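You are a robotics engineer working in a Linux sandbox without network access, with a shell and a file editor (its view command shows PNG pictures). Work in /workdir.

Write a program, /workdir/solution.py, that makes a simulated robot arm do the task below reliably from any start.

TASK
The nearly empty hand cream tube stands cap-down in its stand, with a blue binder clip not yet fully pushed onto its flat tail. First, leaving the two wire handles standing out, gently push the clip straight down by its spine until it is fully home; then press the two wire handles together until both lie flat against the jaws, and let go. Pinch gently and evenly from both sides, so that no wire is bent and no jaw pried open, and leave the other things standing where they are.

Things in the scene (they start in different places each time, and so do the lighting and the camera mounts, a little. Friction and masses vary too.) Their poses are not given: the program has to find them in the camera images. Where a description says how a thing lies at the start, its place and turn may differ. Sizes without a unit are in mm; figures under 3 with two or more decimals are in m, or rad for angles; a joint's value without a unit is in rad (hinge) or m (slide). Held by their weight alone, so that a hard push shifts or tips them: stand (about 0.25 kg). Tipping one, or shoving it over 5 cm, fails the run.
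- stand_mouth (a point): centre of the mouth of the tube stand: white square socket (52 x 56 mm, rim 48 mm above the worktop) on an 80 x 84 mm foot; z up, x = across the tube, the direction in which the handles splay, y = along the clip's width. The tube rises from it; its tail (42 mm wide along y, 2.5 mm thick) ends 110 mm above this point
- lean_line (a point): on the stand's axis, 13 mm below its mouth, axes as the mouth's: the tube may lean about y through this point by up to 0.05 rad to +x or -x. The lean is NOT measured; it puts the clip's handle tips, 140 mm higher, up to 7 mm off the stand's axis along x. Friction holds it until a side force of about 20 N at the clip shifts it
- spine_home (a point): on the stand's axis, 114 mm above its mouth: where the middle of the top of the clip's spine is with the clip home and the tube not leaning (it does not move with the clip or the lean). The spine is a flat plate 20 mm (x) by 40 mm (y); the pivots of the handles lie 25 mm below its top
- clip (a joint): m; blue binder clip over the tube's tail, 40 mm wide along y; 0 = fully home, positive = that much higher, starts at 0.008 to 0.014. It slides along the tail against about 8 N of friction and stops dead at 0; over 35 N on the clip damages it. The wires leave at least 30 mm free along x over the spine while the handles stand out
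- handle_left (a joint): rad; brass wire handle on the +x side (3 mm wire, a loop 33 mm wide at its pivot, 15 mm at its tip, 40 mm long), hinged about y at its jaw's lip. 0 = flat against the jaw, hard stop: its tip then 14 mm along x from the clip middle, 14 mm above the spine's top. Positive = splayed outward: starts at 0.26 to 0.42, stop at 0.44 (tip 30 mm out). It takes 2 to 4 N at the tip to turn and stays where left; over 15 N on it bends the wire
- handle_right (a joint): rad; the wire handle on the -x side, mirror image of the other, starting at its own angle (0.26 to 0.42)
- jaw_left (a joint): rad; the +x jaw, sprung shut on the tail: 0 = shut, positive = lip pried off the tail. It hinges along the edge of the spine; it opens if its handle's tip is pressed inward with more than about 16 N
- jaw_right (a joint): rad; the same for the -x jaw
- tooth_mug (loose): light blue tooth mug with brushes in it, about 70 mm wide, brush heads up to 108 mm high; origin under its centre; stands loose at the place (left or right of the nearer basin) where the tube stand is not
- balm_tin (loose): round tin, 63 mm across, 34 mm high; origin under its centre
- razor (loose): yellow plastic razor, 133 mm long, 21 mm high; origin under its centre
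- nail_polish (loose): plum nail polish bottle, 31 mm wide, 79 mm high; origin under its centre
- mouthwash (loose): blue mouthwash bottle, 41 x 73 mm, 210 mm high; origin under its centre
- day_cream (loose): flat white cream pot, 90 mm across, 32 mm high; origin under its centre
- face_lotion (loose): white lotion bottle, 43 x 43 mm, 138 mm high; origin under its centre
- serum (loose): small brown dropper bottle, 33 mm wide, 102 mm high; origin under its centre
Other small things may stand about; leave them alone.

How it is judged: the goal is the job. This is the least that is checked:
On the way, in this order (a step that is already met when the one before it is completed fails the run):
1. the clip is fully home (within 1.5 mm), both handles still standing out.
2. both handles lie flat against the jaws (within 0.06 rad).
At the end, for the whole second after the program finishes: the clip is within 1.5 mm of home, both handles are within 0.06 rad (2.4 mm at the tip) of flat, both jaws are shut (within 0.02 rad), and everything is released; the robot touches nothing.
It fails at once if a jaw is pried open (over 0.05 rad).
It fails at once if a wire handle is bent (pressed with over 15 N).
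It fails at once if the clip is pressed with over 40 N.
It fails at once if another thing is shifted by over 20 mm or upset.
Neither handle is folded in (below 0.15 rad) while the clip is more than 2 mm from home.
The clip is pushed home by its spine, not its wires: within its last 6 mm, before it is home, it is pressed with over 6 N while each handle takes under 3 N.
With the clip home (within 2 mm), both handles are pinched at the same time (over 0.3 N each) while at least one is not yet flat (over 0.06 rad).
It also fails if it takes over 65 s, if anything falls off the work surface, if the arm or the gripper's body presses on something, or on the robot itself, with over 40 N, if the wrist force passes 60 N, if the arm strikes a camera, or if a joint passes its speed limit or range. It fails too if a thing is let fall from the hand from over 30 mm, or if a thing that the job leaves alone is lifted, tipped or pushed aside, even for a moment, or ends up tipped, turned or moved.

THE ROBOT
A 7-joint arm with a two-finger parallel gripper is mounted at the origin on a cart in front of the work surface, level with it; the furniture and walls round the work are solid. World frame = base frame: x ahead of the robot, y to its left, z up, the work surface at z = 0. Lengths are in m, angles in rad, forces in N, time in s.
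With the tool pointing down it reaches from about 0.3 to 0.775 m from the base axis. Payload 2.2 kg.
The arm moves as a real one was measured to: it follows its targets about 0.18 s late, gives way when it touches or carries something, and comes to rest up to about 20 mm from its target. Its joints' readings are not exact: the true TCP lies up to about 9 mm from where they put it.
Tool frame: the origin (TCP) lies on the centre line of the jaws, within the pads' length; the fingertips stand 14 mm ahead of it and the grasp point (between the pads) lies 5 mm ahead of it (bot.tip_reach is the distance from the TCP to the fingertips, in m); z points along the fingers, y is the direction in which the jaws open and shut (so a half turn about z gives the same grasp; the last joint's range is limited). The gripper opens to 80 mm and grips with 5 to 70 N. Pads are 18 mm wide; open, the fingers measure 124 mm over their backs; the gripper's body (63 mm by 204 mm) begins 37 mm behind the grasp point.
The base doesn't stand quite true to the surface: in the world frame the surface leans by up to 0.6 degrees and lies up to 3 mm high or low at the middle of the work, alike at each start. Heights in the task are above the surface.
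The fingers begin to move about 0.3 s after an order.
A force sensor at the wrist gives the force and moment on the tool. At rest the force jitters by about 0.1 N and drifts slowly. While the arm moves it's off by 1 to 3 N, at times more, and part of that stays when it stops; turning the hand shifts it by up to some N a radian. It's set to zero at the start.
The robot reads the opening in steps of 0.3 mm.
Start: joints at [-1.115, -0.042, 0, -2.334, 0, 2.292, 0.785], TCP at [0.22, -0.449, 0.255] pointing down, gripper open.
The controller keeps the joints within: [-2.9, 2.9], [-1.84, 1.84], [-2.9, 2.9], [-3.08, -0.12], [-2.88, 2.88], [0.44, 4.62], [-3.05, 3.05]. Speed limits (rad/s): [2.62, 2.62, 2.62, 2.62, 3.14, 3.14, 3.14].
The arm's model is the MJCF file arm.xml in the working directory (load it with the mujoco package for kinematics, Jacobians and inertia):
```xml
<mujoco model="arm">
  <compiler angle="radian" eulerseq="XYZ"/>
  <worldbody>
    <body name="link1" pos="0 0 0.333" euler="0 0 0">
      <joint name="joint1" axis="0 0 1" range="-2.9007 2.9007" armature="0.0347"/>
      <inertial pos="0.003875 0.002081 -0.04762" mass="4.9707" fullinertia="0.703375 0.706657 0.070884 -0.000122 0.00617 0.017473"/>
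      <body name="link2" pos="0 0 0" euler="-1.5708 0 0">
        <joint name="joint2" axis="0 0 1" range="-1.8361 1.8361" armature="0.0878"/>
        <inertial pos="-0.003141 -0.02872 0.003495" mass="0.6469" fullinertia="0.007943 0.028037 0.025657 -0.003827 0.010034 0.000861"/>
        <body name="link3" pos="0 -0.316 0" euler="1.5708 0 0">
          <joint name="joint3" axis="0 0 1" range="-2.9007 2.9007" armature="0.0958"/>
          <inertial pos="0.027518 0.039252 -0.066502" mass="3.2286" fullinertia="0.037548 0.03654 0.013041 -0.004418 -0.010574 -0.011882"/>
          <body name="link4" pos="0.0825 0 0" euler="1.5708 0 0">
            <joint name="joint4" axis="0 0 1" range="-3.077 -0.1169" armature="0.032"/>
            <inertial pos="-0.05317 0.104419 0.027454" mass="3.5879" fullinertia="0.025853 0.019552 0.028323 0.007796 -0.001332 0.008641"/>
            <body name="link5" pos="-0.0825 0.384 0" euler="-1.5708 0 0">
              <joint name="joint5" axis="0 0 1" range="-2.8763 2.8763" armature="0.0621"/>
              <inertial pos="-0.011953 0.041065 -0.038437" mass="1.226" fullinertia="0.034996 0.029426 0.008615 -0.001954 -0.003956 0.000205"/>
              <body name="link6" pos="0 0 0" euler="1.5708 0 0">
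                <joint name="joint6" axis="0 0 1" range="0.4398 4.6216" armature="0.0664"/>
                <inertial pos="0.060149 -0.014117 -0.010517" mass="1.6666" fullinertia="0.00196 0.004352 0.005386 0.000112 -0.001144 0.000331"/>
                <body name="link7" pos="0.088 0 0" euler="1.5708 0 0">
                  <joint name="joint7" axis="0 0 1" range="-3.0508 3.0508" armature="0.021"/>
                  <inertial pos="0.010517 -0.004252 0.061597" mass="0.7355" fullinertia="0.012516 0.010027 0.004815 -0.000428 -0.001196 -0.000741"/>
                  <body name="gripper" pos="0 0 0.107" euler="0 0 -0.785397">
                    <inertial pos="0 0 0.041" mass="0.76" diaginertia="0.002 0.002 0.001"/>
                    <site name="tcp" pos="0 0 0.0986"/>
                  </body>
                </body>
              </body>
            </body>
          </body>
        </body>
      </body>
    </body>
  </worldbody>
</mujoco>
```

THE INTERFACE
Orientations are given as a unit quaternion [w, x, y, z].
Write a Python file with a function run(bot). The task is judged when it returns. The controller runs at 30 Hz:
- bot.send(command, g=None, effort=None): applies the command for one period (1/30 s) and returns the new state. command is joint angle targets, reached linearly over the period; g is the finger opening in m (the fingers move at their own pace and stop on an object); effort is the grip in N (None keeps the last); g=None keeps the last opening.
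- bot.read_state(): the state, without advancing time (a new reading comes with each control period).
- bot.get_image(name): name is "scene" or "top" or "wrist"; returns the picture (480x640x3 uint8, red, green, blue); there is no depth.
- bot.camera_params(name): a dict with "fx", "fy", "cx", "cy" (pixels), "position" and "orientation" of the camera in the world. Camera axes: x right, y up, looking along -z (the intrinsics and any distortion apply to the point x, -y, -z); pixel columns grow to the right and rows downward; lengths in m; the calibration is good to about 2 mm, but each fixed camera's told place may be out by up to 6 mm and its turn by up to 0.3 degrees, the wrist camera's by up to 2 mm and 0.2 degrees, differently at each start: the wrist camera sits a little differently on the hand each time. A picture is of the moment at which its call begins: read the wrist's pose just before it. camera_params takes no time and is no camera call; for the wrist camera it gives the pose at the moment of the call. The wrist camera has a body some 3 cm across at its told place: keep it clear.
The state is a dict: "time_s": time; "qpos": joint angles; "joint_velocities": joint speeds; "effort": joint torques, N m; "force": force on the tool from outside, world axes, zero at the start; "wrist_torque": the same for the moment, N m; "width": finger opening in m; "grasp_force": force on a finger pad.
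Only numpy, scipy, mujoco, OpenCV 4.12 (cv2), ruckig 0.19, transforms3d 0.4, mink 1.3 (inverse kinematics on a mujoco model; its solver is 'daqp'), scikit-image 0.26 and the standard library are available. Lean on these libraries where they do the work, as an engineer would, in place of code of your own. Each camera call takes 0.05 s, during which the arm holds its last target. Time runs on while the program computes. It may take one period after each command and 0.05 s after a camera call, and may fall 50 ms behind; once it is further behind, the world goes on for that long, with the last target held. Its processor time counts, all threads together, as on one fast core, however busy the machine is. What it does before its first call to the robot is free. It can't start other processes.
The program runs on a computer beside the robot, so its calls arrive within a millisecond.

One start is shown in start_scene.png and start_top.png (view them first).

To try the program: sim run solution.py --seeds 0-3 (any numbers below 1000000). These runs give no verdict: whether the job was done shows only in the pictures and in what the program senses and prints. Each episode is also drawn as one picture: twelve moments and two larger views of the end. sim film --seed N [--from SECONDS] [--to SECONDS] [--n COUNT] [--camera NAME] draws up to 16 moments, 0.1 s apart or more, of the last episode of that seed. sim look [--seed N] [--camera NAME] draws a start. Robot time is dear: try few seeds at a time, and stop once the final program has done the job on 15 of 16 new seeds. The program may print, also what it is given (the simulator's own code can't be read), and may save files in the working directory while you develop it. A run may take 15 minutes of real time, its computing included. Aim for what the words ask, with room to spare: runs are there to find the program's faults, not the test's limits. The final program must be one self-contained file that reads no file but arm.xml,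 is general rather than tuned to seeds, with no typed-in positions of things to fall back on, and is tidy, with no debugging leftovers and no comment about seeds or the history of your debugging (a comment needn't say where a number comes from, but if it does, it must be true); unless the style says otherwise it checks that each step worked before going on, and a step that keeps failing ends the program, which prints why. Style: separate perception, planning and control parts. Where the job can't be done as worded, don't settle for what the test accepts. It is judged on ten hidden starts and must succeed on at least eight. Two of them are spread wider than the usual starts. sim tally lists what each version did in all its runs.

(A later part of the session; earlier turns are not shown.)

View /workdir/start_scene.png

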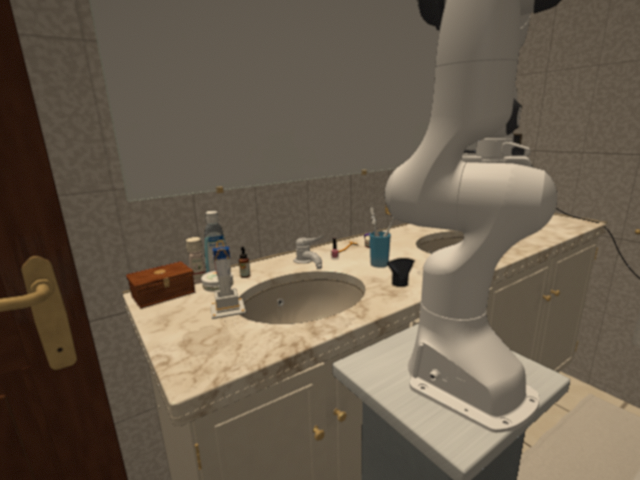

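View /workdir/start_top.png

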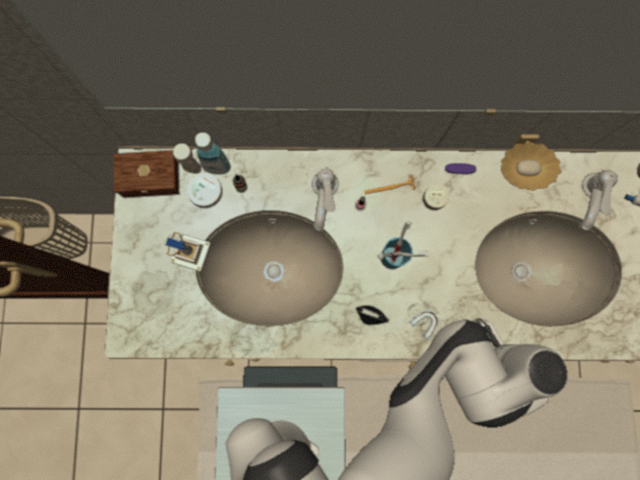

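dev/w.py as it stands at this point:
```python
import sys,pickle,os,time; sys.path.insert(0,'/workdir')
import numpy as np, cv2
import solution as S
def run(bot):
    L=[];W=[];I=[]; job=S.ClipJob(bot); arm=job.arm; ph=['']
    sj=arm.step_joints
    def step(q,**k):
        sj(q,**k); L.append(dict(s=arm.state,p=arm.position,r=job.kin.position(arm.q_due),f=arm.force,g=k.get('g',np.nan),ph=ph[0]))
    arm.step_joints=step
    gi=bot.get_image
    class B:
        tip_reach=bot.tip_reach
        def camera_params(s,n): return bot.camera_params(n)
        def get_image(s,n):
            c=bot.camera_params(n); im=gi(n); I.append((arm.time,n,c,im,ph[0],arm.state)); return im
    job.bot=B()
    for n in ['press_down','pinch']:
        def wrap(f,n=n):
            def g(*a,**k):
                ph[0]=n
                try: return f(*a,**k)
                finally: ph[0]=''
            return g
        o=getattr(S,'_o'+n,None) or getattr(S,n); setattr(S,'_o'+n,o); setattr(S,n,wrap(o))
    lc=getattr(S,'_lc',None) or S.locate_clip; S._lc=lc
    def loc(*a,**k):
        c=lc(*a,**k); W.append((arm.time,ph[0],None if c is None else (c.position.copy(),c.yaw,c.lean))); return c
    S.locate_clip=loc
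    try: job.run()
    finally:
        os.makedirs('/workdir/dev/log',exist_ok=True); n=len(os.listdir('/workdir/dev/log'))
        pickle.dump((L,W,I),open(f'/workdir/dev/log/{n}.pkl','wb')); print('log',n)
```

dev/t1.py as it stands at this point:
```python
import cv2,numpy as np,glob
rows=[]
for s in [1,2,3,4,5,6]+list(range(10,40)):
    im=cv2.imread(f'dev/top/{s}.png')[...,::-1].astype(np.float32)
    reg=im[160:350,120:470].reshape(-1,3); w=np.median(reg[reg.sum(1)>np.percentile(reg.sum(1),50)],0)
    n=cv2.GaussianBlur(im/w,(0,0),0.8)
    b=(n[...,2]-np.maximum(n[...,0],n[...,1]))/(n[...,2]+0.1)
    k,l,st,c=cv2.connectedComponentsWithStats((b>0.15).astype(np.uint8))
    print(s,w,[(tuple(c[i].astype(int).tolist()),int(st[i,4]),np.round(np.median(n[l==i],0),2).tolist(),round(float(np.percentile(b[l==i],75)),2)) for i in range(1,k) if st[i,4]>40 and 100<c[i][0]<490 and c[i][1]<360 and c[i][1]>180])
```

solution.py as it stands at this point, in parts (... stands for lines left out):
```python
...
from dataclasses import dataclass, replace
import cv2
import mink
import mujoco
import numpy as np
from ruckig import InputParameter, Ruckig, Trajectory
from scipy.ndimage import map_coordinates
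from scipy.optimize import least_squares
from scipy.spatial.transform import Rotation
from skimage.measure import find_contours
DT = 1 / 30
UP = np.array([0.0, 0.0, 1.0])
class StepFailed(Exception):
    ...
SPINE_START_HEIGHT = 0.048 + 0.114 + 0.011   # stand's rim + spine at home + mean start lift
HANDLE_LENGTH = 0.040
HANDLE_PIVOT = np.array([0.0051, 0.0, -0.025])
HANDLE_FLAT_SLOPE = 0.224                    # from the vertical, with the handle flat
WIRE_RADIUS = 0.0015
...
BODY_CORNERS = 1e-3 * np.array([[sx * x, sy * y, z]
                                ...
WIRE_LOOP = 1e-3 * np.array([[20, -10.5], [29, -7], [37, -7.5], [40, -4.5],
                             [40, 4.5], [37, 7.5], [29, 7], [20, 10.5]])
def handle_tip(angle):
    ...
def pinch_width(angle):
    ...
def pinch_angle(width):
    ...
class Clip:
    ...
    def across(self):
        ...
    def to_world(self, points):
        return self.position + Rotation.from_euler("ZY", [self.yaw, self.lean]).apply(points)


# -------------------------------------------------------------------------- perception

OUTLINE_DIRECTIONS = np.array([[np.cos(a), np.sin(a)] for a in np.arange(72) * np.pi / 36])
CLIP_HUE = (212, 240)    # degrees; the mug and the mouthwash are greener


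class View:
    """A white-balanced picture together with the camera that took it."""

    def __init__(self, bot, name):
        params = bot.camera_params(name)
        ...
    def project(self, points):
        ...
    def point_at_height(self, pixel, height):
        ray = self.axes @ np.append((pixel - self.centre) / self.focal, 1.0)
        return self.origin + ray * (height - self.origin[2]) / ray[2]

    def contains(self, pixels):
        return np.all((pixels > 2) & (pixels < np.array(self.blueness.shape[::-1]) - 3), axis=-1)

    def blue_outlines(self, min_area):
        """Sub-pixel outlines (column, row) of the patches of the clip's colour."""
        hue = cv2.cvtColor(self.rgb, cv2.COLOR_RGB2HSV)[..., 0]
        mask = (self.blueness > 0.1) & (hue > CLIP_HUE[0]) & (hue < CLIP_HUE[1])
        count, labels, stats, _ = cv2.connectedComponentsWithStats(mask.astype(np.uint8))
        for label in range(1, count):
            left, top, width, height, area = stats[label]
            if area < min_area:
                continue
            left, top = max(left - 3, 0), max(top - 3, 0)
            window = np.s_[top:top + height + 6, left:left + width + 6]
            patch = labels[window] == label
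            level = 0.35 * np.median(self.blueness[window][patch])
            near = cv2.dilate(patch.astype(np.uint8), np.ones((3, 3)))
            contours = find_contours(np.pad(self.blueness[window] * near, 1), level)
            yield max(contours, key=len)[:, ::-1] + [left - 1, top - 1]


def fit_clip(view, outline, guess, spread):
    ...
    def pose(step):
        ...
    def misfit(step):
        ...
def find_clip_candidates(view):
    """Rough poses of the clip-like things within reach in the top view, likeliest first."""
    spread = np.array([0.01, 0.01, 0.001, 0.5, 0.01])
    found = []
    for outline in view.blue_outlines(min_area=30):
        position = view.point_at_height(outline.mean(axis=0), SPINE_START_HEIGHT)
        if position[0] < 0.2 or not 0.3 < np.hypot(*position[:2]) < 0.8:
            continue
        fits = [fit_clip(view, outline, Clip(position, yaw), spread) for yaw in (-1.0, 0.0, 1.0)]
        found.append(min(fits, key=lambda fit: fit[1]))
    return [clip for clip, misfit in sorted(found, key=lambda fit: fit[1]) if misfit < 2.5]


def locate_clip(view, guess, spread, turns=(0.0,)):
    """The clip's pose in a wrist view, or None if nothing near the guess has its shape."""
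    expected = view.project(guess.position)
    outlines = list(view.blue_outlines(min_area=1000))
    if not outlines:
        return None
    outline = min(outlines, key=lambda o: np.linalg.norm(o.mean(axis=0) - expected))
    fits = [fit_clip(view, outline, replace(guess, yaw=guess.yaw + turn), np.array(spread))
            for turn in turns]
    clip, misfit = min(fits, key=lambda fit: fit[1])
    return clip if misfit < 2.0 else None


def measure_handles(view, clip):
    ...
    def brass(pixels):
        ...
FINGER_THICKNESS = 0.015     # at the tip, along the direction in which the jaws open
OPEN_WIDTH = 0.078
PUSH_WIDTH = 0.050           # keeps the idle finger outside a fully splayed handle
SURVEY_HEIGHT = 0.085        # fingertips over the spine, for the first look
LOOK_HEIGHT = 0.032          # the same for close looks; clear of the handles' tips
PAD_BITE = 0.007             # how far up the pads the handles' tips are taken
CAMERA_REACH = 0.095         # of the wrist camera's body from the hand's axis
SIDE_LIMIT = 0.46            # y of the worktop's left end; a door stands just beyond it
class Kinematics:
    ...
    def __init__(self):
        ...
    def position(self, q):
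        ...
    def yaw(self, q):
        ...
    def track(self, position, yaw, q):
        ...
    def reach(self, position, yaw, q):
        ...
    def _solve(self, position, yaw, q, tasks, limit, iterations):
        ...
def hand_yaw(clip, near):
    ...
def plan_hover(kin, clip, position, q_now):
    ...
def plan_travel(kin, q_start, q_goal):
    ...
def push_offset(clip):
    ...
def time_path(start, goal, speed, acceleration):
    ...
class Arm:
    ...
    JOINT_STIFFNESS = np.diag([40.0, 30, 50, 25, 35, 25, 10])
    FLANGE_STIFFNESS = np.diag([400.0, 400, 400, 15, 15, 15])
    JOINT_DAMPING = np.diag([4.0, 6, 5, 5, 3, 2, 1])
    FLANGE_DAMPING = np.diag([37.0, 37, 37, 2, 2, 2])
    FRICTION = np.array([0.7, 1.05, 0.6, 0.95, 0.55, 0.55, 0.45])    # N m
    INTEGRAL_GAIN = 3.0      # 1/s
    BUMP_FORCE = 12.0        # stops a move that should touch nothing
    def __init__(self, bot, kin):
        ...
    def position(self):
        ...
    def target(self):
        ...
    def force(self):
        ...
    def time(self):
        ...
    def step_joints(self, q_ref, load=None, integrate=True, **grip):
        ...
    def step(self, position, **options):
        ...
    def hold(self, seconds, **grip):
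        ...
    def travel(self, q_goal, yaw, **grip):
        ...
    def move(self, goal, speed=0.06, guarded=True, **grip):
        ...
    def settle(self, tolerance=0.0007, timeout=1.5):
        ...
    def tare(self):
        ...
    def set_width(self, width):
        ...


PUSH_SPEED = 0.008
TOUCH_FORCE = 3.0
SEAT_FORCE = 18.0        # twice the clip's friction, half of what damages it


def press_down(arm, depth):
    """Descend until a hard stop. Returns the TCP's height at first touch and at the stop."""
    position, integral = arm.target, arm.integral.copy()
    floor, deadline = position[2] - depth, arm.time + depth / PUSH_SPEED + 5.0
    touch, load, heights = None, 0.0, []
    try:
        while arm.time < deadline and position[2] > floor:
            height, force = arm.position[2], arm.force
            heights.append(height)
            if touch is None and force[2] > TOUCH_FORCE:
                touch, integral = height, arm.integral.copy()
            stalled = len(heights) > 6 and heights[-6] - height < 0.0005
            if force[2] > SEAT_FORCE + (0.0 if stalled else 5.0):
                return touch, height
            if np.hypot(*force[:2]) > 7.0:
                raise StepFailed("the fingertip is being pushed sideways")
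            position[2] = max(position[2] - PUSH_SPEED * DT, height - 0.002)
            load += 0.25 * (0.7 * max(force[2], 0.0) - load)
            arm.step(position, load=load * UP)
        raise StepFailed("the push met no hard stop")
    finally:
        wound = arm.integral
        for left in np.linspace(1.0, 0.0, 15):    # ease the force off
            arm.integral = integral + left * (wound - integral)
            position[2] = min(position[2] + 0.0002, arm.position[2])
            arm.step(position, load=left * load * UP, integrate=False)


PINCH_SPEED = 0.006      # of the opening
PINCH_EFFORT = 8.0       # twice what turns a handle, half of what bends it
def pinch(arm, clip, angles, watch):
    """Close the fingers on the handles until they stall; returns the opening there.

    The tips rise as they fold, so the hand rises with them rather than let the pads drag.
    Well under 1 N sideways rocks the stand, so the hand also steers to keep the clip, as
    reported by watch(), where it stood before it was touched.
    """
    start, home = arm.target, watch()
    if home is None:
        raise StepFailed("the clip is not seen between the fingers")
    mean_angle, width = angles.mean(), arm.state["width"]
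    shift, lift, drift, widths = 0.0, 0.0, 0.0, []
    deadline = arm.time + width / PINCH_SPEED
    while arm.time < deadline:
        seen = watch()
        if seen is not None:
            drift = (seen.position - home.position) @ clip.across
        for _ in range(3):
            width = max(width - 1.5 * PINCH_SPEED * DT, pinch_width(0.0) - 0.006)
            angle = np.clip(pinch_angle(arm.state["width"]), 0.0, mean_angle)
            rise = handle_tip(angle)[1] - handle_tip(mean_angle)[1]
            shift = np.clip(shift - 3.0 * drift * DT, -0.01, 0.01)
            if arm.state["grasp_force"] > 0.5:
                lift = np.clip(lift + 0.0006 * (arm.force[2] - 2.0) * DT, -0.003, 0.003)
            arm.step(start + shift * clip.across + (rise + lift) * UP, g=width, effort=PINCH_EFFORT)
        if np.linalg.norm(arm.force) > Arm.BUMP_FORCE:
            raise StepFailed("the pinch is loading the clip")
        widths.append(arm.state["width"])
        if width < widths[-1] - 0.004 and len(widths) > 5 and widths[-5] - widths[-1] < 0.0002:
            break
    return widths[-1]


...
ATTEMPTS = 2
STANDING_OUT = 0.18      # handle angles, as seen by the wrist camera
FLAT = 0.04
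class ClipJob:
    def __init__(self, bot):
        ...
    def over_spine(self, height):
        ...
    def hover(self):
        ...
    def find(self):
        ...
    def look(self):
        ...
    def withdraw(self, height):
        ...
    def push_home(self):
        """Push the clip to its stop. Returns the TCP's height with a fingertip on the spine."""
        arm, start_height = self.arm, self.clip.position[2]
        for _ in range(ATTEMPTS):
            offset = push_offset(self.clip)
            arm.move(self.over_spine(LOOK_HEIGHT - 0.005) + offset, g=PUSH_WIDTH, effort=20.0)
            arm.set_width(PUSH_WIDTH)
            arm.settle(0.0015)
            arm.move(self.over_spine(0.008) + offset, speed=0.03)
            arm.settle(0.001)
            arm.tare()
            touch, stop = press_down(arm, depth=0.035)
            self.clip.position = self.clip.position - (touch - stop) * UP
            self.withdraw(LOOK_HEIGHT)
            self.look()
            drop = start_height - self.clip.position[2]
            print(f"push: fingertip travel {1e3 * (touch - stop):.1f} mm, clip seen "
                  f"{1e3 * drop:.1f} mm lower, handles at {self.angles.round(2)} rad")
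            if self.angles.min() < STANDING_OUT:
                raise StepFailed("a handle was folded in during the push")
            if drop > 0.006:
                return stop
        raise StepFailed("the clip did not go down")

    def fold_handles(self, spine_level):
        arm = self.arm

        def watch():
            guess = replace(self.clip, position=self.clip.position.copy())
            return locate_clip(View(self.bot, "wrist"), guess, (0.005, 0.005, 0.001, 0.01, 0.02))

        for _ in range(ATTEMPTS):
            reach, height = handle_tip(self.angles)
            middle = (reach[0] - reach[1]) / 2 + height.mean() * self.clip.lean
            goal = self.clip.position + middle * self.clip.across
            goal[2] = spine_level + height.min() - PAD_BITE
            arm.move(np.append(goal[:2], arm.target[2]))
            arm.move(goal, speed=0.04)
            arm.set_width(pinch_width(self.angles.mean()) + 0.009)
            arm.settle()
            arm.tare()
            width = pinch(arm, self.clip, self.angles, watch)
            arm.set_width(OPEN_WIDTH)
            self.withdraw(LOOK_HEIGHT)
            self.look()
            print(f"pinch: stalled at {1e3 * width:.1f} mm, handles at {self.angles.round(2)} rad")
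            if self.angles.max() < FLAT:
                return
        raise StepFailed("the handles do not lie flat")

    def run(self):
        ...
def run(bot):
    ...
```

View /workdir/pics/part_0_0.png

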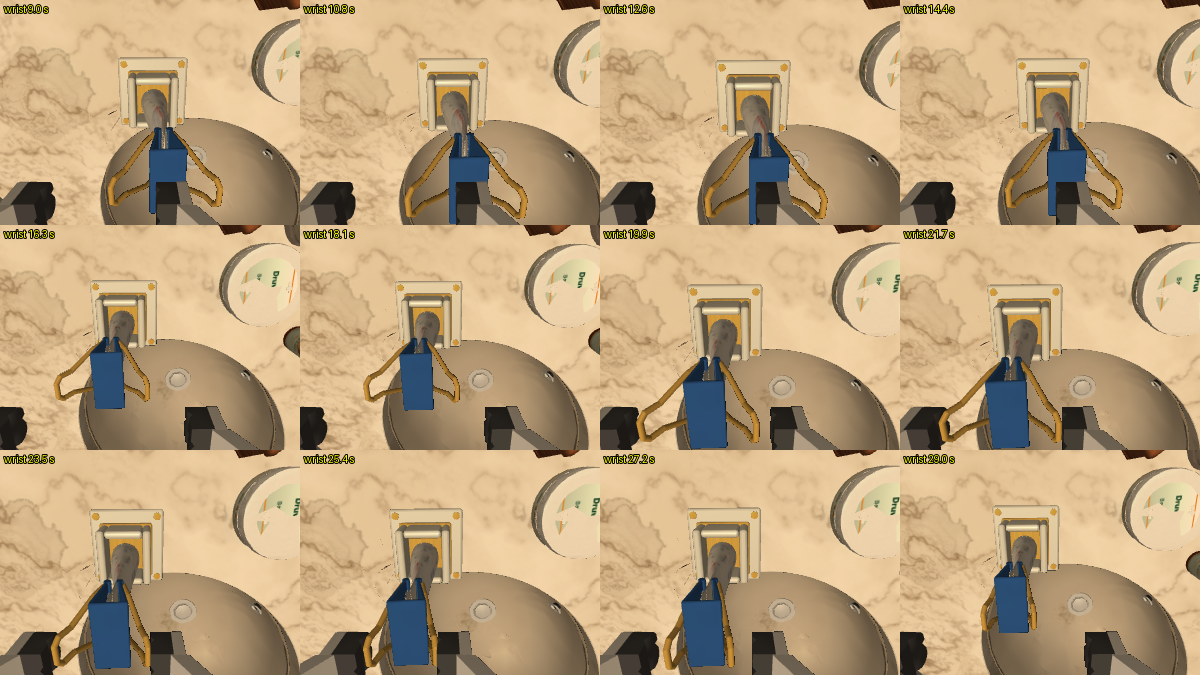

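```bash
cd /workdir; python - <<'E'
s=open('solution.py').read()
def rep(a,b):
    global s
    assert s.count(a)==1,(a,s.count(a)); s=s.replace(a,b)
rep('''        arm = self.arm

        def watch():
            guess = replace(self.clip, position=self.clip.position.copy())
            return locate_clip(View(self.bot, "wrist"), guess, (0.005, 0.005, 0.001, 0.01, 0.02))
''','''        """Pinch both handles flat and let go. spine_level is the result of push_home."""
        arm, home_height = self.arm, self.clip.position[2]

        def watch():
            view = View(self.bot, "wrist")
            return locate_clip(view, self.clip, (0.005, 0.005, 0.001, 0.01, 0.02))
''')
rep('''            if self.angles.max() < FLAT:''','''            if self.clip.position[2] > home_height + 0.0015:
                raise StepFailed("the clip has come up again")
            if self.angles.max() < FLAT:''')
open('solution.py','w').write(s)
E
cat > dev/sum.py <<'E'
import sys,pickle,numpy as np
for n in sys.argv[1:]:
    L,W,I=pickle.load(open(f'dev/log/{n}.pkl','rb')); lk=[w[2] for w in W if w[1]=='' and w[2]]; c=lk[1]; ex=np.array([np.cos(c[1]),np.sin(c[1]),0]); R=np.c_[ex,np.cross([0,0,1],ex),[0,0,1]]
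    pw=[w[2] for w in W if w[1]=='pinch' and w[2]]; D=np.array([(w[0]-pw[0][0])@R*1e3 for w in pw]) if pw else np.zeros((1,3))
    P=[l for l in L if l['ph']=='press_down']; Q=[l for l in L if l['ph']=='pinch']; O=[l for l in L if l['ph']=='' and l['s']['time_s']>5]
    f=lambda X:np.array([l['f'] for l in X]) if X else np.zeros((1,3))
    q=np.array([l['s']['qpos'] for l in L])
    print(n,'pos',(c[0]*1e3).round(),'yaw',round(c[1],2),'lean',round(c[2],3),'lost',sum(w[2] is None for w in W),'| push Fz',f(P)[:,2].max().round(1),'Fxy',np.hypot(*f(P)[:,:2].T).max().round(1),'| pinch Fz',f(Q)[:,2].min().round(1),f(Q)[:,2].max().round(1),'drift',abs(D).max(0).round(1),'| free F',np.linalg.norm(f(O),axis=1).max().round(1),'moved',((lk[-1][0]-c[0])[:2]*1e3).round(1),round(lk[-1][1]-c[1],3),'dz',round((lk[-1][0]-lk[-2][0])[2]*1e3,1),'q7',abs(q[:,6]).max().round(2),'q3',abs(q[:,2]).max().round(2), 'touch-cam',round(1e3*(min(l['p'][2] for l in P)-.0136-lk[2][0][2]),1) if len(lk)>2 else '')
E
for s in 10 20 1 21; do sim run dev/w.py --seeds $s; done; python dev/sum.py 0 1 2 3 4
```

```text
seed 10: ran (32.58 s, 0.07 s of it while the program computed)
  peaks (forces smoothed over 0.04 s; joint_speed as a share of its limit): {'wrist_N': 19.49, 'joint_speed': 0.5}
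  printed:
    push: fingertip travel 13.6 mm, clip seen 13.0 mm lower, handles at [0.31 0.36] rad
    pinch: stalled at 30.0 mm, handles at [-0.    0.01] rad
    done: the clip is home and both handles are flat
    log 1
seed 10 drawn, picture: /workdir/pics/film_4_10.png
1 run
seed 20: ran (32.17 s, 0.06 s of it while the program computed)
  peaks (forces smoothed over 0.04 s; joint_speed as a share of its limit): {'wrist_N': 19.35, 'joint_speed': 0.32}
  printed:
    push: fingertip travel 12.6 mm, clip seen 11.8 mm lower, handles at [0.31 0.3 ] rad
    pinch: stalled at 30.0 mm, handles at [ 0.01 -0.  ] rad
    done: the clip is home and both handles are flat
    log 2
seed 20 drawn, picture: /workdir/pics/film_5_20.png
1 run
seed 1: ran (31.47 s, 0.15 s of it while the program computed)
  peaks (forces smoothed over 0.04 s; joint_speed as a share of its limit): {'wrist_N': 19.01, 'joint_speed': 0.25}
  printed:
    push: fingertip travel 13.2 mm, clip seen 12.4 mm lower, handles at [0.36 0.32] rad
    pinch: stalled at 30.0 mm, handles at [0.01 0.  ] rad
    done: the clip is home and both handles are flat
    log 3
seed 1 drawn, picture: /workdir/pics/film_6_1.png
1 run
seed 21: ran (32.76 s, 0.06 s of it while the program computed)
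  peaks (forces smoothed over 0.04 s; joint_speed as a share of its limit): {'wrist_N': 19.27, 'joint_speed': 0.5}
  printed:
    push: fingertip travel 9.9 mm, clip seen 7.9 mm lower, handles at [0.39 0.44] rad
    pinch: stalled at 30.0 mm, handles at [0.02 0.01] rad
    done: the clip is home and both handles are flat
    log 4
seed 21 drawn, picture: /workdir/pics/film_7_21.png
1 run
0 pos [514. 260. 177.] yaw -0.61 lean 0.051 lost 0 | push Fz 19.0 Fxy 4.7 | pinch Fz -0.8 4.8 drift [1.4 0.8 0.5] | free F 4.7 moved [-1.1  0.5] -0.0 dz 0.0 q7 0.79 q3 0.02 touch-cam -0.2
1 pos [492. 370. 176.] yaw -0.23 lean 0.047 lost 0 | push Fz 18.9 Fxy 4.7 | pinch Fz -0.8 3.4 drift [0.4 0.5 0.9] | free F 4.0 moved [-0.9  0.2] -0.004 dz 0.0 q7 0.79 q3 0.01 touch-cam 2.1
2 pos [ 400. -410.  174.] yaw -0.14 lean -0.025 lost 0 | push Fz 19.0 Fxy 3.0 | pinch Fz -0.5 3.1 drift [0.5 0.2 0.6] | free F 3.6 moved [ 0.3 -0.3] 0.004 dz 0.1 q7 1.7 q3 0.02 touch-cam 0.0
3 pos [ 402. -339.  174.] yaw 0.83 lean -0.053 lost 0 | push Fz 18.8 Fxy 2.8 | pinch Fz -1.8 3.7 drift [0.9 0.4 0.6] | free F 4.2 moved [ 0.4 -0.1] 0.001 dz 0.1 q7 0.83 q3 0.03 touch-cam 0.6
4 pos [557. 277. 170.] yaw -0.96 lean 0.108 lost 29 | push Fz 19.1 Fxy 4.0 | pinch Fz -0.5 3.7 drift [22.5 27.8 36.9] | free F 4.3 moved [-4.8  9.5] -0.02 dz 0.2 q7 0.79 q3 0.01 touch-cam 2.1
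```

```bash
cd /workdir; python - <<'E'
import pickle,cv2,numpy as np
for n in range(5):
    L,W,I=pickle.load(open(f'dev/log/{n}.pkl','rb'))
    print(n,[(round(l['s']['time_s'],1),l['f'].round(1).tolist()) for l in L if l['ph']=='' and l['s']['time_s']>5 and np.linalg.norm(l['f'])>2.5][:8])
ims=[I[k][3][...,::-1] for k in (1,2,3,6,35,-1)]
cv2.imwrite('m.png',np.vstack([np.hstack(ims[0:3]),np.hstack(ims[3:6])]))
E
```

View /workdir/m.png

```text
0 [(13.9, [-1.5, 0.7, 4.4]), (14.0, [-1.2, 0.4, 3.0]), (14.0, [-1.0, 0.4, 2.6]), (14.1, [-1.2, 0.5, 2.5]), (14.1, [-1.1, 0.3, 2.3])]
1 [(13.6, [-1.3, 0.5, 3.8]), (13.6, [-1.0, 0.4, 2.3])]
2 [(13.2, [-0.9, 0.0, 3.5]), (25.0, [0.7, -0.3, 2.6]), (25.1, [0.7, -0.3, 2.5]), (25.1, [0.7, -0.3, 2.6]), (25.1, [0.8, -0.3, 2.6]), (25.2, [0.8, -0.3, 2.4]), (25.2, [0.8, -0.1, 2.6]), (25.2, [0.8, -0.2, 2.6])]
3 [(11.8, [-0.4, 0.4, 4.1]), (25.2, [0.7, 0.7, 3.1]), (25.2, [0.8, 0.6, 3.2]), (25.3, [0.9, 0.6, 3.1]), (25.3, [0.8, 0.6, 3.2]), (25.4, [0.7, 0.5, 3.1]), (25.4, [0.7, 0.6, 3.1]), (25.4, [0.6, 0.6, 3.1])]
4 [(13.1, [-1.3, 0.7, 4.0]), (13.1, [-0.9, 0.6, 2.3]), (26.1, [0.7, -0.8, 2.8]), (26.1, [0.7, -0.8, 2.8]), (26.1, [0.8, -0.8, 2.7]), (26.1, [0.7, -0.8, 2.7]), (26.2, [0.7, -0.7, 2.8]), (26.2, [0.7, -0.8, 2.7])]
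```

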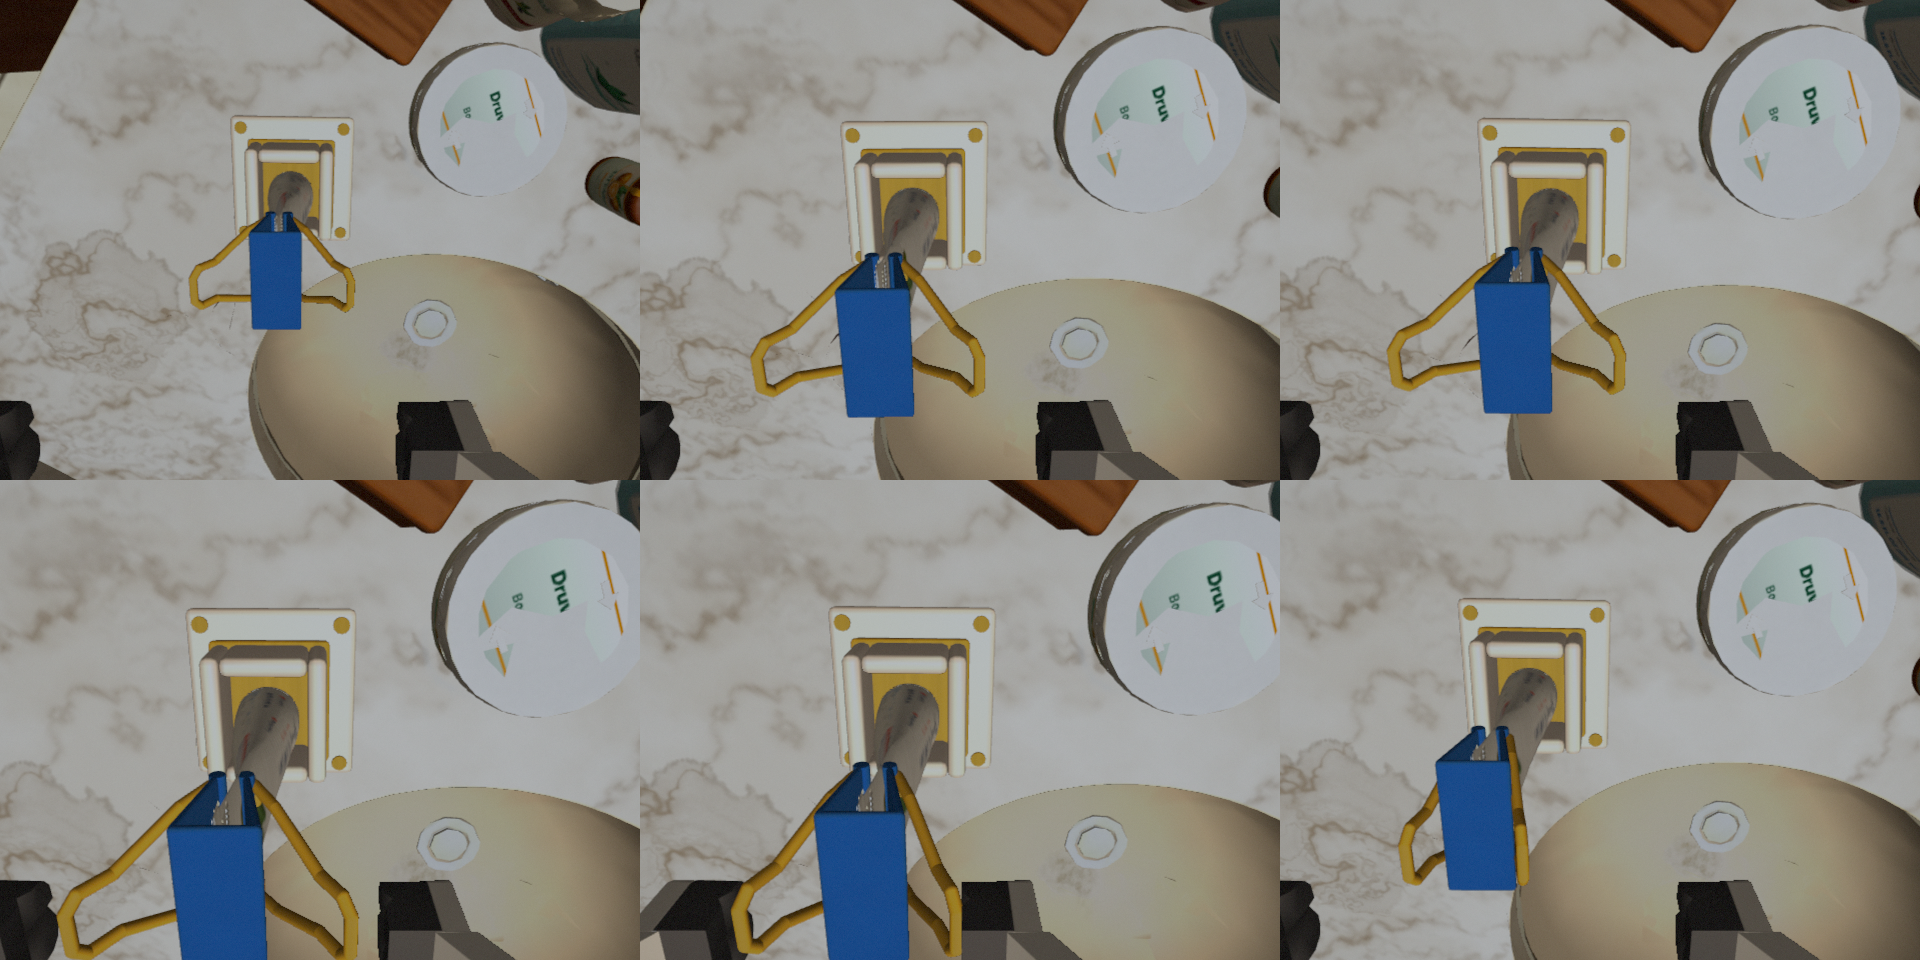

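```bash
cd /workdir; cat > dev/t4.py <<'E'
import sys; sys.path.insert(0,'/workdir')
import solution as S, pickle, cv2, numpy as np
class B:
    def __init__(s,c,im): s.c=c;s.im=im
    def camera_params(s,n): return s.c
    def get_image(s,n): return s.im
if __name__=='__main__':
  for n in range(5):
    L,W,I=pickle.load(open(f'dev/log/{n}.pkl','rb'))
    for k in (0,1,3,6):
        v=S.View(B(*I[k][2:4]),''); h=cv2.cvtColor(v.rgb,cv2.COLOR_RGB2HSV)[...,0]
        if k==0:
            p=v.project(W[0][2][0]).round().astype(int); print(n,'top',h[p[1]-1:p[1]+2,p[0]-1:p[0]+2].mean().round(),v.blueness[p[1],p[0]].round(2)); continue
        m=v.blueness>0.3; print('  ',np.percentile(h[m],[1,10,50,90,99]).round(),np.percentile(v.blueness[m],[10,50,90]).round(2))
E
python dev/t4.py
```

```text
0 top 219.0 0.48
   [215. 215. 216. 217. 218.] [0.56 0.58 0.6 ]
   [214. 215. 216. 216. 218.] [0.55 0.58 0.59]
   [214. 215. 216. 217. 218.] [0.55 0.58 0.6 ]
1 top 221.0 0.34
   [214. 215. 216. 217. 219.] [0.56 0.65 0.68]
   [214. 214. 215. 217. 219.] [0.56 0.65 0.67]
   [214. 214. 215. 217. 219.] [0.56 0.64 0.66]
2 top 224.0 0.18
   [219. 220. 220. 221. 223.] [0.38 0.41 0.43]
   [218. 219. 220. 221. 223.] [0.39 0.44 0.46]
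   [217. 218. 219. 220. 223.] [0.39 0.48 0.51]
3 top 223.0 0.38
   [215. 216. 217. 219. 222.] [0.42 0.49 0.54]
   [213. 214. 214. 217. 221.] [0.46 0.59 0.6 ]
   [213. 214. 214. 217. 220.] [0.5  0.59 0.61]
4 top 224.0 0.23
   [211. 213. 214. 215. 215.] [0.52 0.62 0.64]
   [210. 212. 214. 214. 215.] [0.51 0.61 0.63]
   [210. 212. 214. 214. 215.] [0.5  0.61 0.63]
```

```bash
cd /workdir; python - <<'E'
s=open('solution.py').read()
def rep(a,b):
    global s
    assert s.count(a)==1,(a,s.count(a)); s=s.replace(a,b)
rep('''CLIP_HUE = (212, 240)    # degrees; the mug and the mouthwash are greener
''','')
rep('''    def blue_outlines(self, min_area):
        """Sub-pixel outlines (column, row) of the patches of the clip's colour."""''','''    def blue_outlines(self, hues, min_blueness, min_area):
        """Sub-pixel outlines (column, row) of the blue patches with a hue in this range."""''')
rep("(self.blueness > 0.1) & (hue > CLIP_HUE[0]) & (hue < CLIP_HUE[1])","(self.blueness > min_blueness) & (hue > hues[0]) & (hue < hues[1])")
rep('''    for outline in view.blue_outlines(min_area=30):
''','''    # The mug and the mouthwash are greener than the clip; glare can leave the clip pale.
    for outline in view.blue_outlines(hues=(210, 243), min_blueness=0.07, min_area=40):
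''')
rep("view.blue_outlines(min_area=1000)","view.blue_outlines(hues=(190, 255), min_blueness=0.1, min_area=1000)")
rep('''    return clip if misfit < 2.0 else None''','''    plausible = np.all(np.abs(clip.position - guess.position) < 3 * np.array(spread[:3]))
    return clip if plausible and misfit < 2.0 else None''')
rep("(0.005, 0.005, 0.001, 0.01, 0.02)","(0.004, 0.004, 0.002, 0.01, 0.02)")
rep('''        if seen is not None:
            drift = (seen.position - home.position) @ clip.across
''','''        drift = 0.0 if seen is None else (seen.position - home.position) @ clip.across
''')
rep("shift, lift, drift, widths = 0.0, 0.0, 0.0, []","shift, lift, widths = 0.0, 0.0, []")
rep("    return [clip for clip, misfit in sorted(found, key=lambda fit: fit[1]) if misfit < 2.5]","    found.sort(key=lambda fit: fit[1])\n    return [clip for clip, misfit in found if misfit < 2.5]")
open('solution.py','w').write(s)
E
for s in $(seq 40 99); do f=$(sim look --seed $s --camera top | sed 's/picture: //'); cp $f dev/top/$s.png; done
cat > dev/t5.py <<'E'
from t4 import *
import glob,inspect
exec(inspect.getsource(S.find_clip_candidates).replace('return [clip for clip, misfit in found if misfit < 2.5]','return found'),S.__dict__)
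tp={'fx': 552.6363829916011, 'fy': 552.6363829916011, 'cx': 312.2057435111999, 'cy': 244.4904235426196, 'position': [ 0.27935865, -0.05429827,  1.41332825], 'orientation': [ 0.70496215,  0.06572287, -0.06456179, -0.70323584]}
crops=[]
for s in [1,2,3,4,5,6]+list(range(10,100)):
    im=cv2.imread(f'dev/top/{s}.png'); v=S.View(B(tp,im[...,::-1]),''); c=S.find_clip_candidates(v)
    p=v.project(c[0][0].position).round().astype(int)
    if len(c)>1 or c[0][1]>.5 or v.blueness[p[1],p[0]]<.25: print(s,[(x.position.round(2)[:2].tolist(),round(float(m),2)) for x,m in c],v.blueness[p[1],p[0]].round(2))
    o=cv2.resize(im[p[1]-25:p[1]+25,p[0]-25:p[0]+25],None,fx=3,fy=3); cv2.polylines(o,[((v.project(c[0][0].to_world(S.BODY_CORNERS[[0,1,3,2]]))-p+25)*3+1).astype(np.int32)],True,(0,0,255)); cv2.putText(o,str(s),(0,12),0,.5,(0,0,0)); crops.append(o)
cv2.imwrite('m.png',np.vstack([np.hstack(crops[i:i+12]) for i in range(0,96,12)]))
for n in range(5):
    L,W,I=pickle.load(open(f'dev/log/{n}.pkl','rb')); g=S.Clip(*W[0][2]); D=[]
    for t,nm,c,im,ph,st in I[1:]:
        v=S.View(B(c,im),'')
        if ph=='': g=S.locate_clip(v,g,(.01,.01,.01,.1,.05)); print(n,(g.position*1e3).round(1),round(g.yaw,3),round(g.lean,3),S.measure_handles(v,g).round(3))
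        else: k=S.locate_clip(v,g,(.004,.004,.002,.01,.02)); D.append(np.nan if k is None else (k.position-g.position)@g.across*1e3)
    print(np.round(D,1)[::3].tolist(),np.isnan(D).sum())
E
python dev/t5.py
```

View /workdir/m.png

```text
1 [([0.43, -0.31], 0.83)] 0.48
2 [([0.48, 0.27], 1.16)] 0.49
3 [([0.57, -0.36], 1.03), ([0.33, -0.32], 3.91)] 0.49
4 [([0.51, 0.31], 0.86)] 0.48
5 [([0.38, -0.26], 1.04)] 0.48
6 [([0.58, 0.3], 1.29)] 0.37
10 [([0.49, 0.4], 1.46)] 0.35
11 [([0.39, 0.31], 0.69)] 0.47
12 [([0.37, -0.36], 1.3)] 0.47
13 [([0.41, -0.27], 0.7)] 0.34
14 [([0.58, -0.29], 1.05), ([0.69, 0.18], 1.35), ([0.45, 0.29], 2.04)] 0.47
15 [([0.47, -0.38], 0.9)] 0.3
16 [([0.46, -0.33], 1.05)] 0.47
17 [([0.53, 0.27], 0.99), ([0.47, -0.27], 1.3)] 0.33
18 [([0.54, -0.24], 1.08)] 0.47
19 [([0.44, -0.29], 1.01)] 0.46
20 [([0.42, -0.37], 0.87)] 0.19
21 [([0.55, 0.3], 1.13)] 0.32
22 [([0.39, -0.37], 1.32)] 0.48
23 [([0.56, 0.3], 1.07)] 0.47
24 [([0.49, -0.26], 0.94)] 0.32
25 [([0.49, 0.26], 1.05)] 0.32
26 [([0.49, 0.27], 1.12)] 0.42
27 [([0.42, -0.3], 1.03)] 0.48
28 [([0.4, 0.4], 1.3)] 0.48
29 [([0.39, 0.35], 1.28)] 0.49
30 [([0.42, 0.36], 1.14)] 0.37
31 [([0.57, -0.39], 1.34)] 0.49
32 [([0.4, -0.34], 0.95)] 0.48
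33 [([0.57, -0.37], 1.19)] 0.47
34 [([0.51, 0.37], 1.41)] 0.3
35 [([0.37, -0.36], 1.15)] 0.28
36 [([0.48, 0.35], 1.24)] 0.42
37 [([0.33, -0.35], 1.09)] 0.46
38 [([0.52, 0.27], 1.04)] 0.4
39 [([0.45, -0.31], 1.05)] 0.5
40 [([0.43, -0.27], 0.73)] 0.34
41 [([0.54, 0.39], 1.35)] 0.44
42 [([0.45, 0.3], 1.09)] 0.3
43 [([0.51, 0.25], 1.03), ([0.47, -0.3], 3.11)] 0.48
44 [([0.47, 0.26], 1.03)] 0.51
45 [([0.38, 0.35], 1.33)] 0.47
46 [([0.55, 0.25], 1.14)] 0.48
47 [([0.51, 0.37], 1.19)] 0.5
48 [([0.53, 0.33], 1.55)] 0.47
49 [([0.57, 0.31], 1.12)] 0.34
50 [([0.46, 0.31], 1.0)] 0.51
51 [([0.54, -0.37], 0.96)] 0.48
52 [([0.52, -0.31], 1.2)] 0.47
53 [([0.38, -0.42], 1.11)] 0.48
54 [([0.4, -0.41], 1.11)] 0.32
55 [([0.46, -0.29], 0.92)] 0.48
56 [([0.5, 0.26], 1.13)] 0.49
57 [([0.53, 0.35], 1.29)] 0.5
58 [([0.56, -0.41], 0.83)] 0.27
59 [([0.36, -0.22], 0.79)] 0.46
60 [([0.46, -0.31], 1.06)] 0.39
61 [([0.6, -0.19], 1.09)] 0.48
62 [([0.55, -0.24], 0.99)] 0.48
63 [([0.54, -0.43], 1.1)] 0.35
64 [([0.49, -0.32], 0.98)] 0.48
65 [([0.43, -0.28], 0.94)] 0.47
66 [([0.52, -0.26], 1.08)] 0.25
67 [([0.44, -0.37], 1.32), ([0.46, 0.22], 1.61)] 0.47
68 [([0.39, 0.31], 1.2)] 0.32
69 [([0.45, 0.32], 1.03)] 0.36
70 [([0.39, 0.32], 0.95)] 0.32
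71 [([0.46, 0.36], 1.05), ([0.41, -0.3], 2.71)] 0.31
72 [([0.41, -0.24], 0.71)] 0.29
73 [([0.51, -0.23], 1.07)] 0.49
74 [([0.45, -0.33], 1.02), ([0.72, 0.17], 1.35)] 0.47
75 [([0.43, 0.26], 1.17)] 0.47
76 [([0.42, 0.37], 1.16)] 0.46
77 [([0.46, -0.4], 1.17)] 0.47
78 [([0.46, -0.3], 0.65), ([0.43, 0.35], 1.18)] 0.46
79 [([0.52, -0.43], 0.95)] 0.28
80 [([0.45, -0.37], 0.95)] 0.48
81 [([0.47, -0.38], 0.98)] 0.34
82 [([0.42, -0.26], 1.09)] 0.47
83 [([0.5, 0.25], 1.05)] 0.32
84 [([0.57, 0.34], 1.21)] 0.49
85 [([0.45, -0.31], 0.87)] 0.3
86 [([0.53, 0.26], 0.93)] 0.28
87 [([0.41, -0.25], 1.04)] 0.46
88 [([0.4, -0.25], 0.71)] 0.48
89 [([0.53, -0.38], 1.2)] 0.48
90 [([0.48, 0.42], 1.48)] 0.31
91 [([0.46, 0.33], 1.06)] 0.48
92 [([0.47, -0.33], 1.06)] 0.36
93 [([0.44, -0.31], 0.88)] 0.31
94 [([0.4, -0.23], 1.03)] 0.51
95 [([0.59, -0.32], 1.09)] 0.46
96 [([0.49, 0.37], 1.27)] 0.39
97 [([0.51, 0.31], 0.96)] 0.35
98 [([0.39, -0.35], 1.01)] 0.32
99 [([0.53, -0.29], 1.19)] 0.47
0 [514.2 259.9 176.2] -0.612 0.042 [0.264 0.4  ]
0 [513.7 259.6 176.9] -0.611 0.051 [0.256 0.4  ]
0 [513.3 260.  164. ] -0.612 0.053 [0.252 0.4  ]
0 [512.6 260.1 164. ] -0.611 0.05 [-0.004  0.008]
[-0.1, -0.0, -0.0, -0.1, 0.6, 0.7, 0.7, 0.6, 0.1, -0.8, -0.8, -0.7, -0.8, -1.4, -0.8, -0.6] 0
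1 [492.7 370.2 174.9] -0.235 0.037 [0.316 0.356]
1 [492.3 369.9 175.8] -0.235 0.047 [0.312 0.36 ]
1 [491.6 370.1 162.8] -0.235 0.048 [0.312 0.36 ]
1 [491.4 370.1 162.8] -0.239 0.046 [-0.004  0.012]
[0.0, -0.0, -0.0, 0.0, -0.0, 0.0, -0.3, -0.2, -0.4, -0.5, -0.5, -0.4, -0.5, -0.5, 0.2, 0.2] 0
2 [ 400.4 -410.7  173.5] -0.139 -0.027 [0.312 0.308]
2 [ 399.7 -409.9  173.9] -0.136 -0.025 [0.312 0.308]
2 [ 399.8 -410.1  162.1] -0.138 -0.028 [0.312 0.304]
2 [ 400.  -410.2  162.1] -0.132 -0.022 [ 0.012 -0.004]
[-0.6, -0.6, -0.6, -0.6, -0.6, -0.6, -0.7, -0.6, -0.6, -0.4, -0.2, -0.1, -0.0, -0.4, -0.4] 0
3 [ 402.6 -339.6  172.8] 0.831 -0.05 [0.36 0.32]
3 [ 402.1 -339.   173.6] 0.83 -0.053 [0.36  0.316]
3 [ 402.5 -338.6  161.2] 0.83 -0.053 [0.356 0.316]
3 [ 402.5 -339.1  161.2] 0.831 -0.055 [0.012 0.   ]
[-0.3, -0.3, -0.3, -0.3, -0.3, 0.5, 0.5, 0.6, 0.4, -0.5, -0.4, -0.4, -0.4, -0.3, -0.8, -0.8] 0
4 [559.8 278.2 171.1] -0.974 0.02 [0.376 0.428]
4 [559.3 278.  172.3] -0.974 0.028 [0.368 0.428]
4 [559.3 278.1 163.2] -0.975 0.03 [0.364 0.428]
4 [559.3 278.1 163.2] -0.975 0.029 [0.364 0.428]
4 [553.6 286.8 163.1] -0.983 0.031 [-0.008  0.016]
[0.0, 0.1, -0.1, -7.3, -6.9, -2.9, -6.8, -8.1, -8.7, -9.1, -9.3, -9.7, -9.7, -9.7, -9.7, -10.8, -11.8, -11.8] 0
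```

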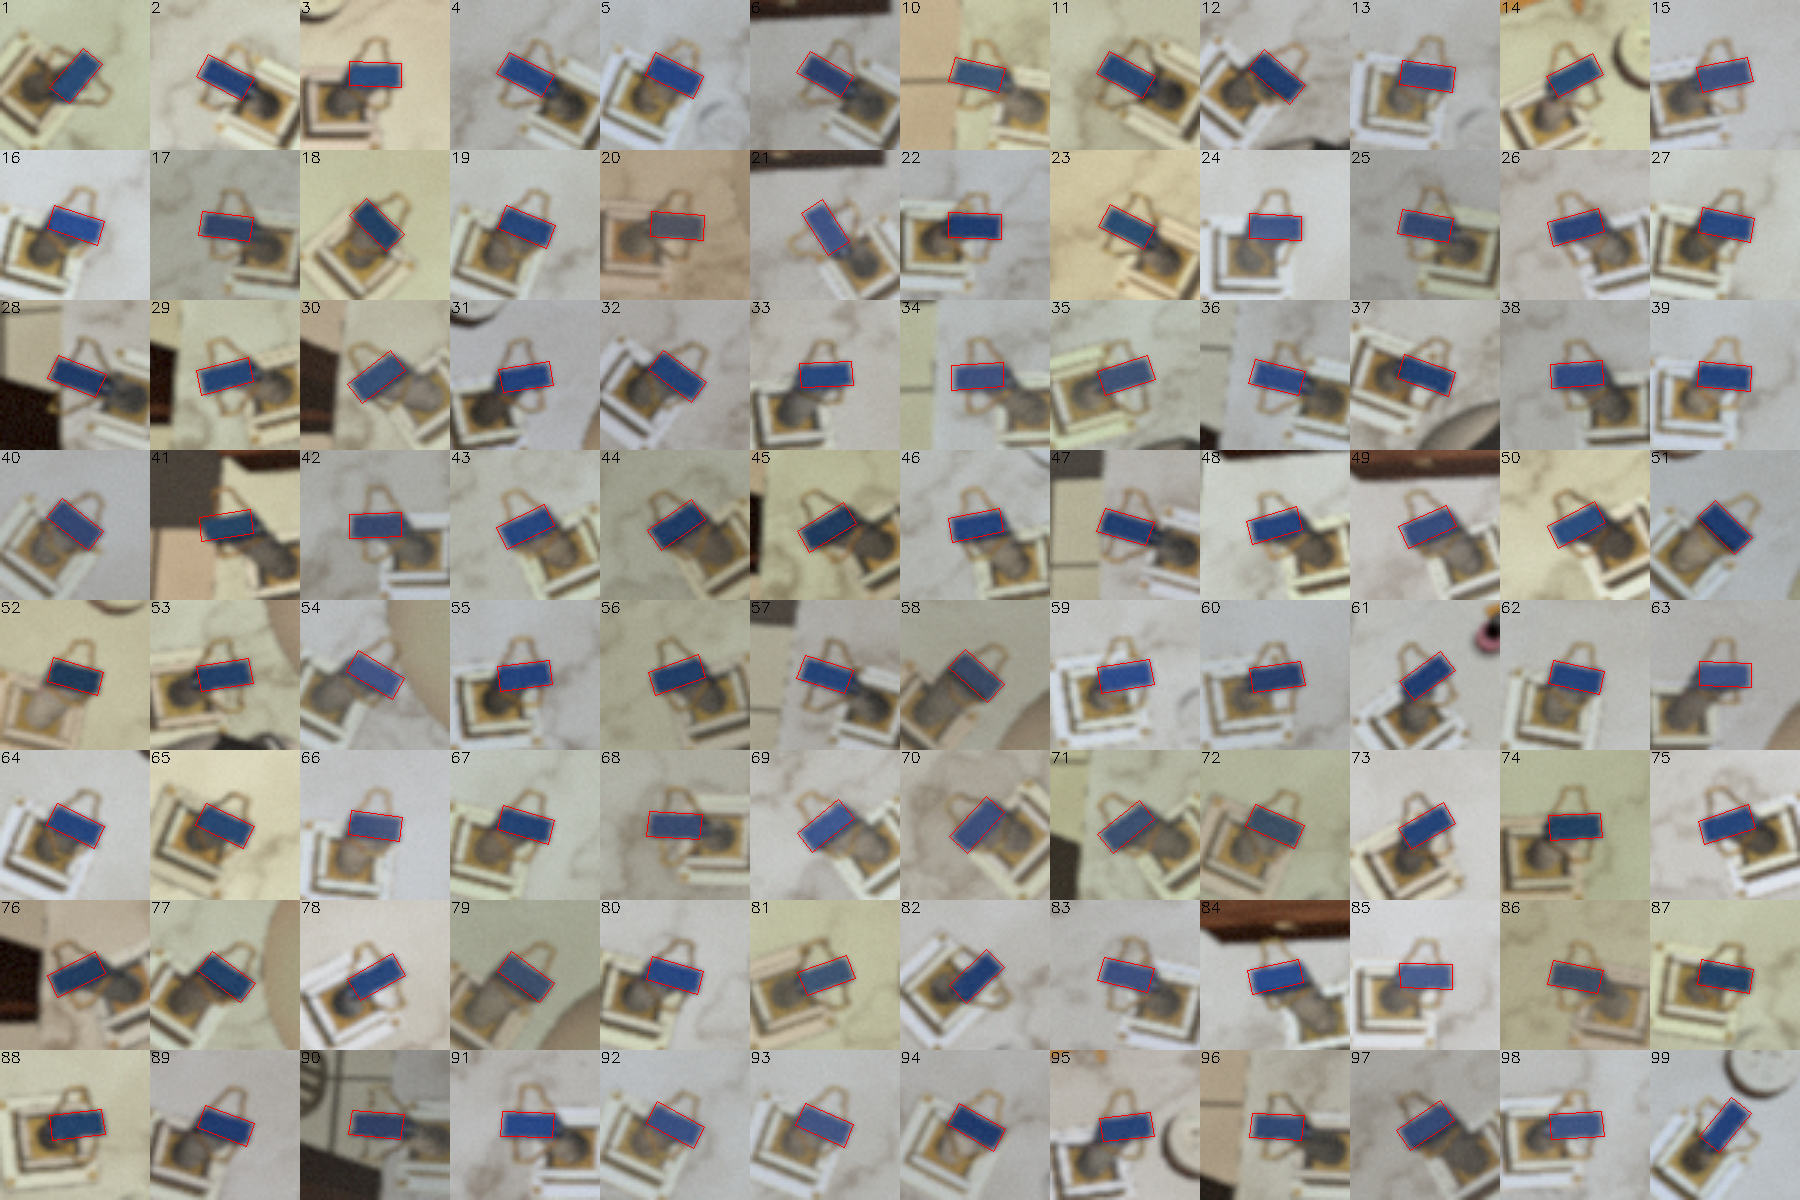

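```bash
cd /workdir; cat > dev/t6.py <<'E'
from t4 import *
import inspect
exec(inspect.getsource(S.find_clip_candidates).replace('return [clip for clip, misfit in found if misfit < 2.5]','return found'),S.__dict__)
tp={'fx': 552.6363829916011, 'fy': 552.6363829916011, 'cx': 312.2057435111999, 'cy': 244.4904235426196, 'position': [ 0.27935865, -0.05429827,  1.41332825], 'orientation': [ 0.70496215,  0.06572287, -0.06456179, -0.70323584]}
G=np.array([[x,y,0] for x in(-.005,0,.005) for y in np.linspace(-.015,.015,7)]); T=[]
for s in [1,2,3,4,5,6]+list(range(10,100)):
    im=cv2.imread(f'dev/top/{s}.png'); v=S.View(B(tp,im[...,::-1]),''); c=S.find_clip_candidates(v); h=cv2.cvtColor(v.rgb,cv2.COLOR_RGB2HSV)[...,0]
    for i,(k,m) in enumerate(c):
        u,w=v.project(k.to_world(G)).round().astype(int).T; r=[m,*np.percentile(h[w,u],[20,50]),*np.percentile(v.blueness[w,u],[20,50]),k.position[2]]
        if i: print(s,np.round(r,2))
        else: T.append(r)
print(np.min(T,0).round(2),np.max(T,0).round(2))
E
python dev/t6.py
```

```text
3 [3.9100e+00 1.8683e+02 2.0456e+02 1.0000e-02 2.0000e-02 1.7000e-01]
14 [1.3500e+00 1.9770e+02 2.0473e+02 1.5000e-01 1.7000e-01 1.7000e-01]
14 [ 2.0400e+00  2.2234e+02  2.9508e+02 -5.0000e-02  1.0000e-02  1.7000e-01]
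17 [1.3000e+00 2.0969e+02 2.1148e+02 9.0000e-02 1.7000e-01 1.7000e-01]
43 [3.1100e+00 2.0802e+02 2.1162e+02 6.0000e-02 1.6000e-01 1.7000e-01]
67 [ 1.6100e+00  2.0970e+02  2.1602e+02 -4.0000e-02  1.6000e-01  1.7000e-01]
71 [2.7100e+00 2.0952e+02 2.1074e+02 5.0000e-02 1.1000e-01 1.7000e-01]
74 [1.3500e+00 1.9784e+02 2.0746e+02 1.6000e-01 1.8000e-01 1.7000e-01]
78 [1.1800e+00 2.1024e+02 2.4858e+02 1.0000e-02 1.6000e-01 1.7000e-01]
[6.500e-01 2.163e+02 2.169e+02 1.800e-01 1.900e-01 1.700e-01] [1.5500e+00 2.2388e+02 2.2442e+02 4.5000e-01 4.8000e-01 1.7000e-01]
```

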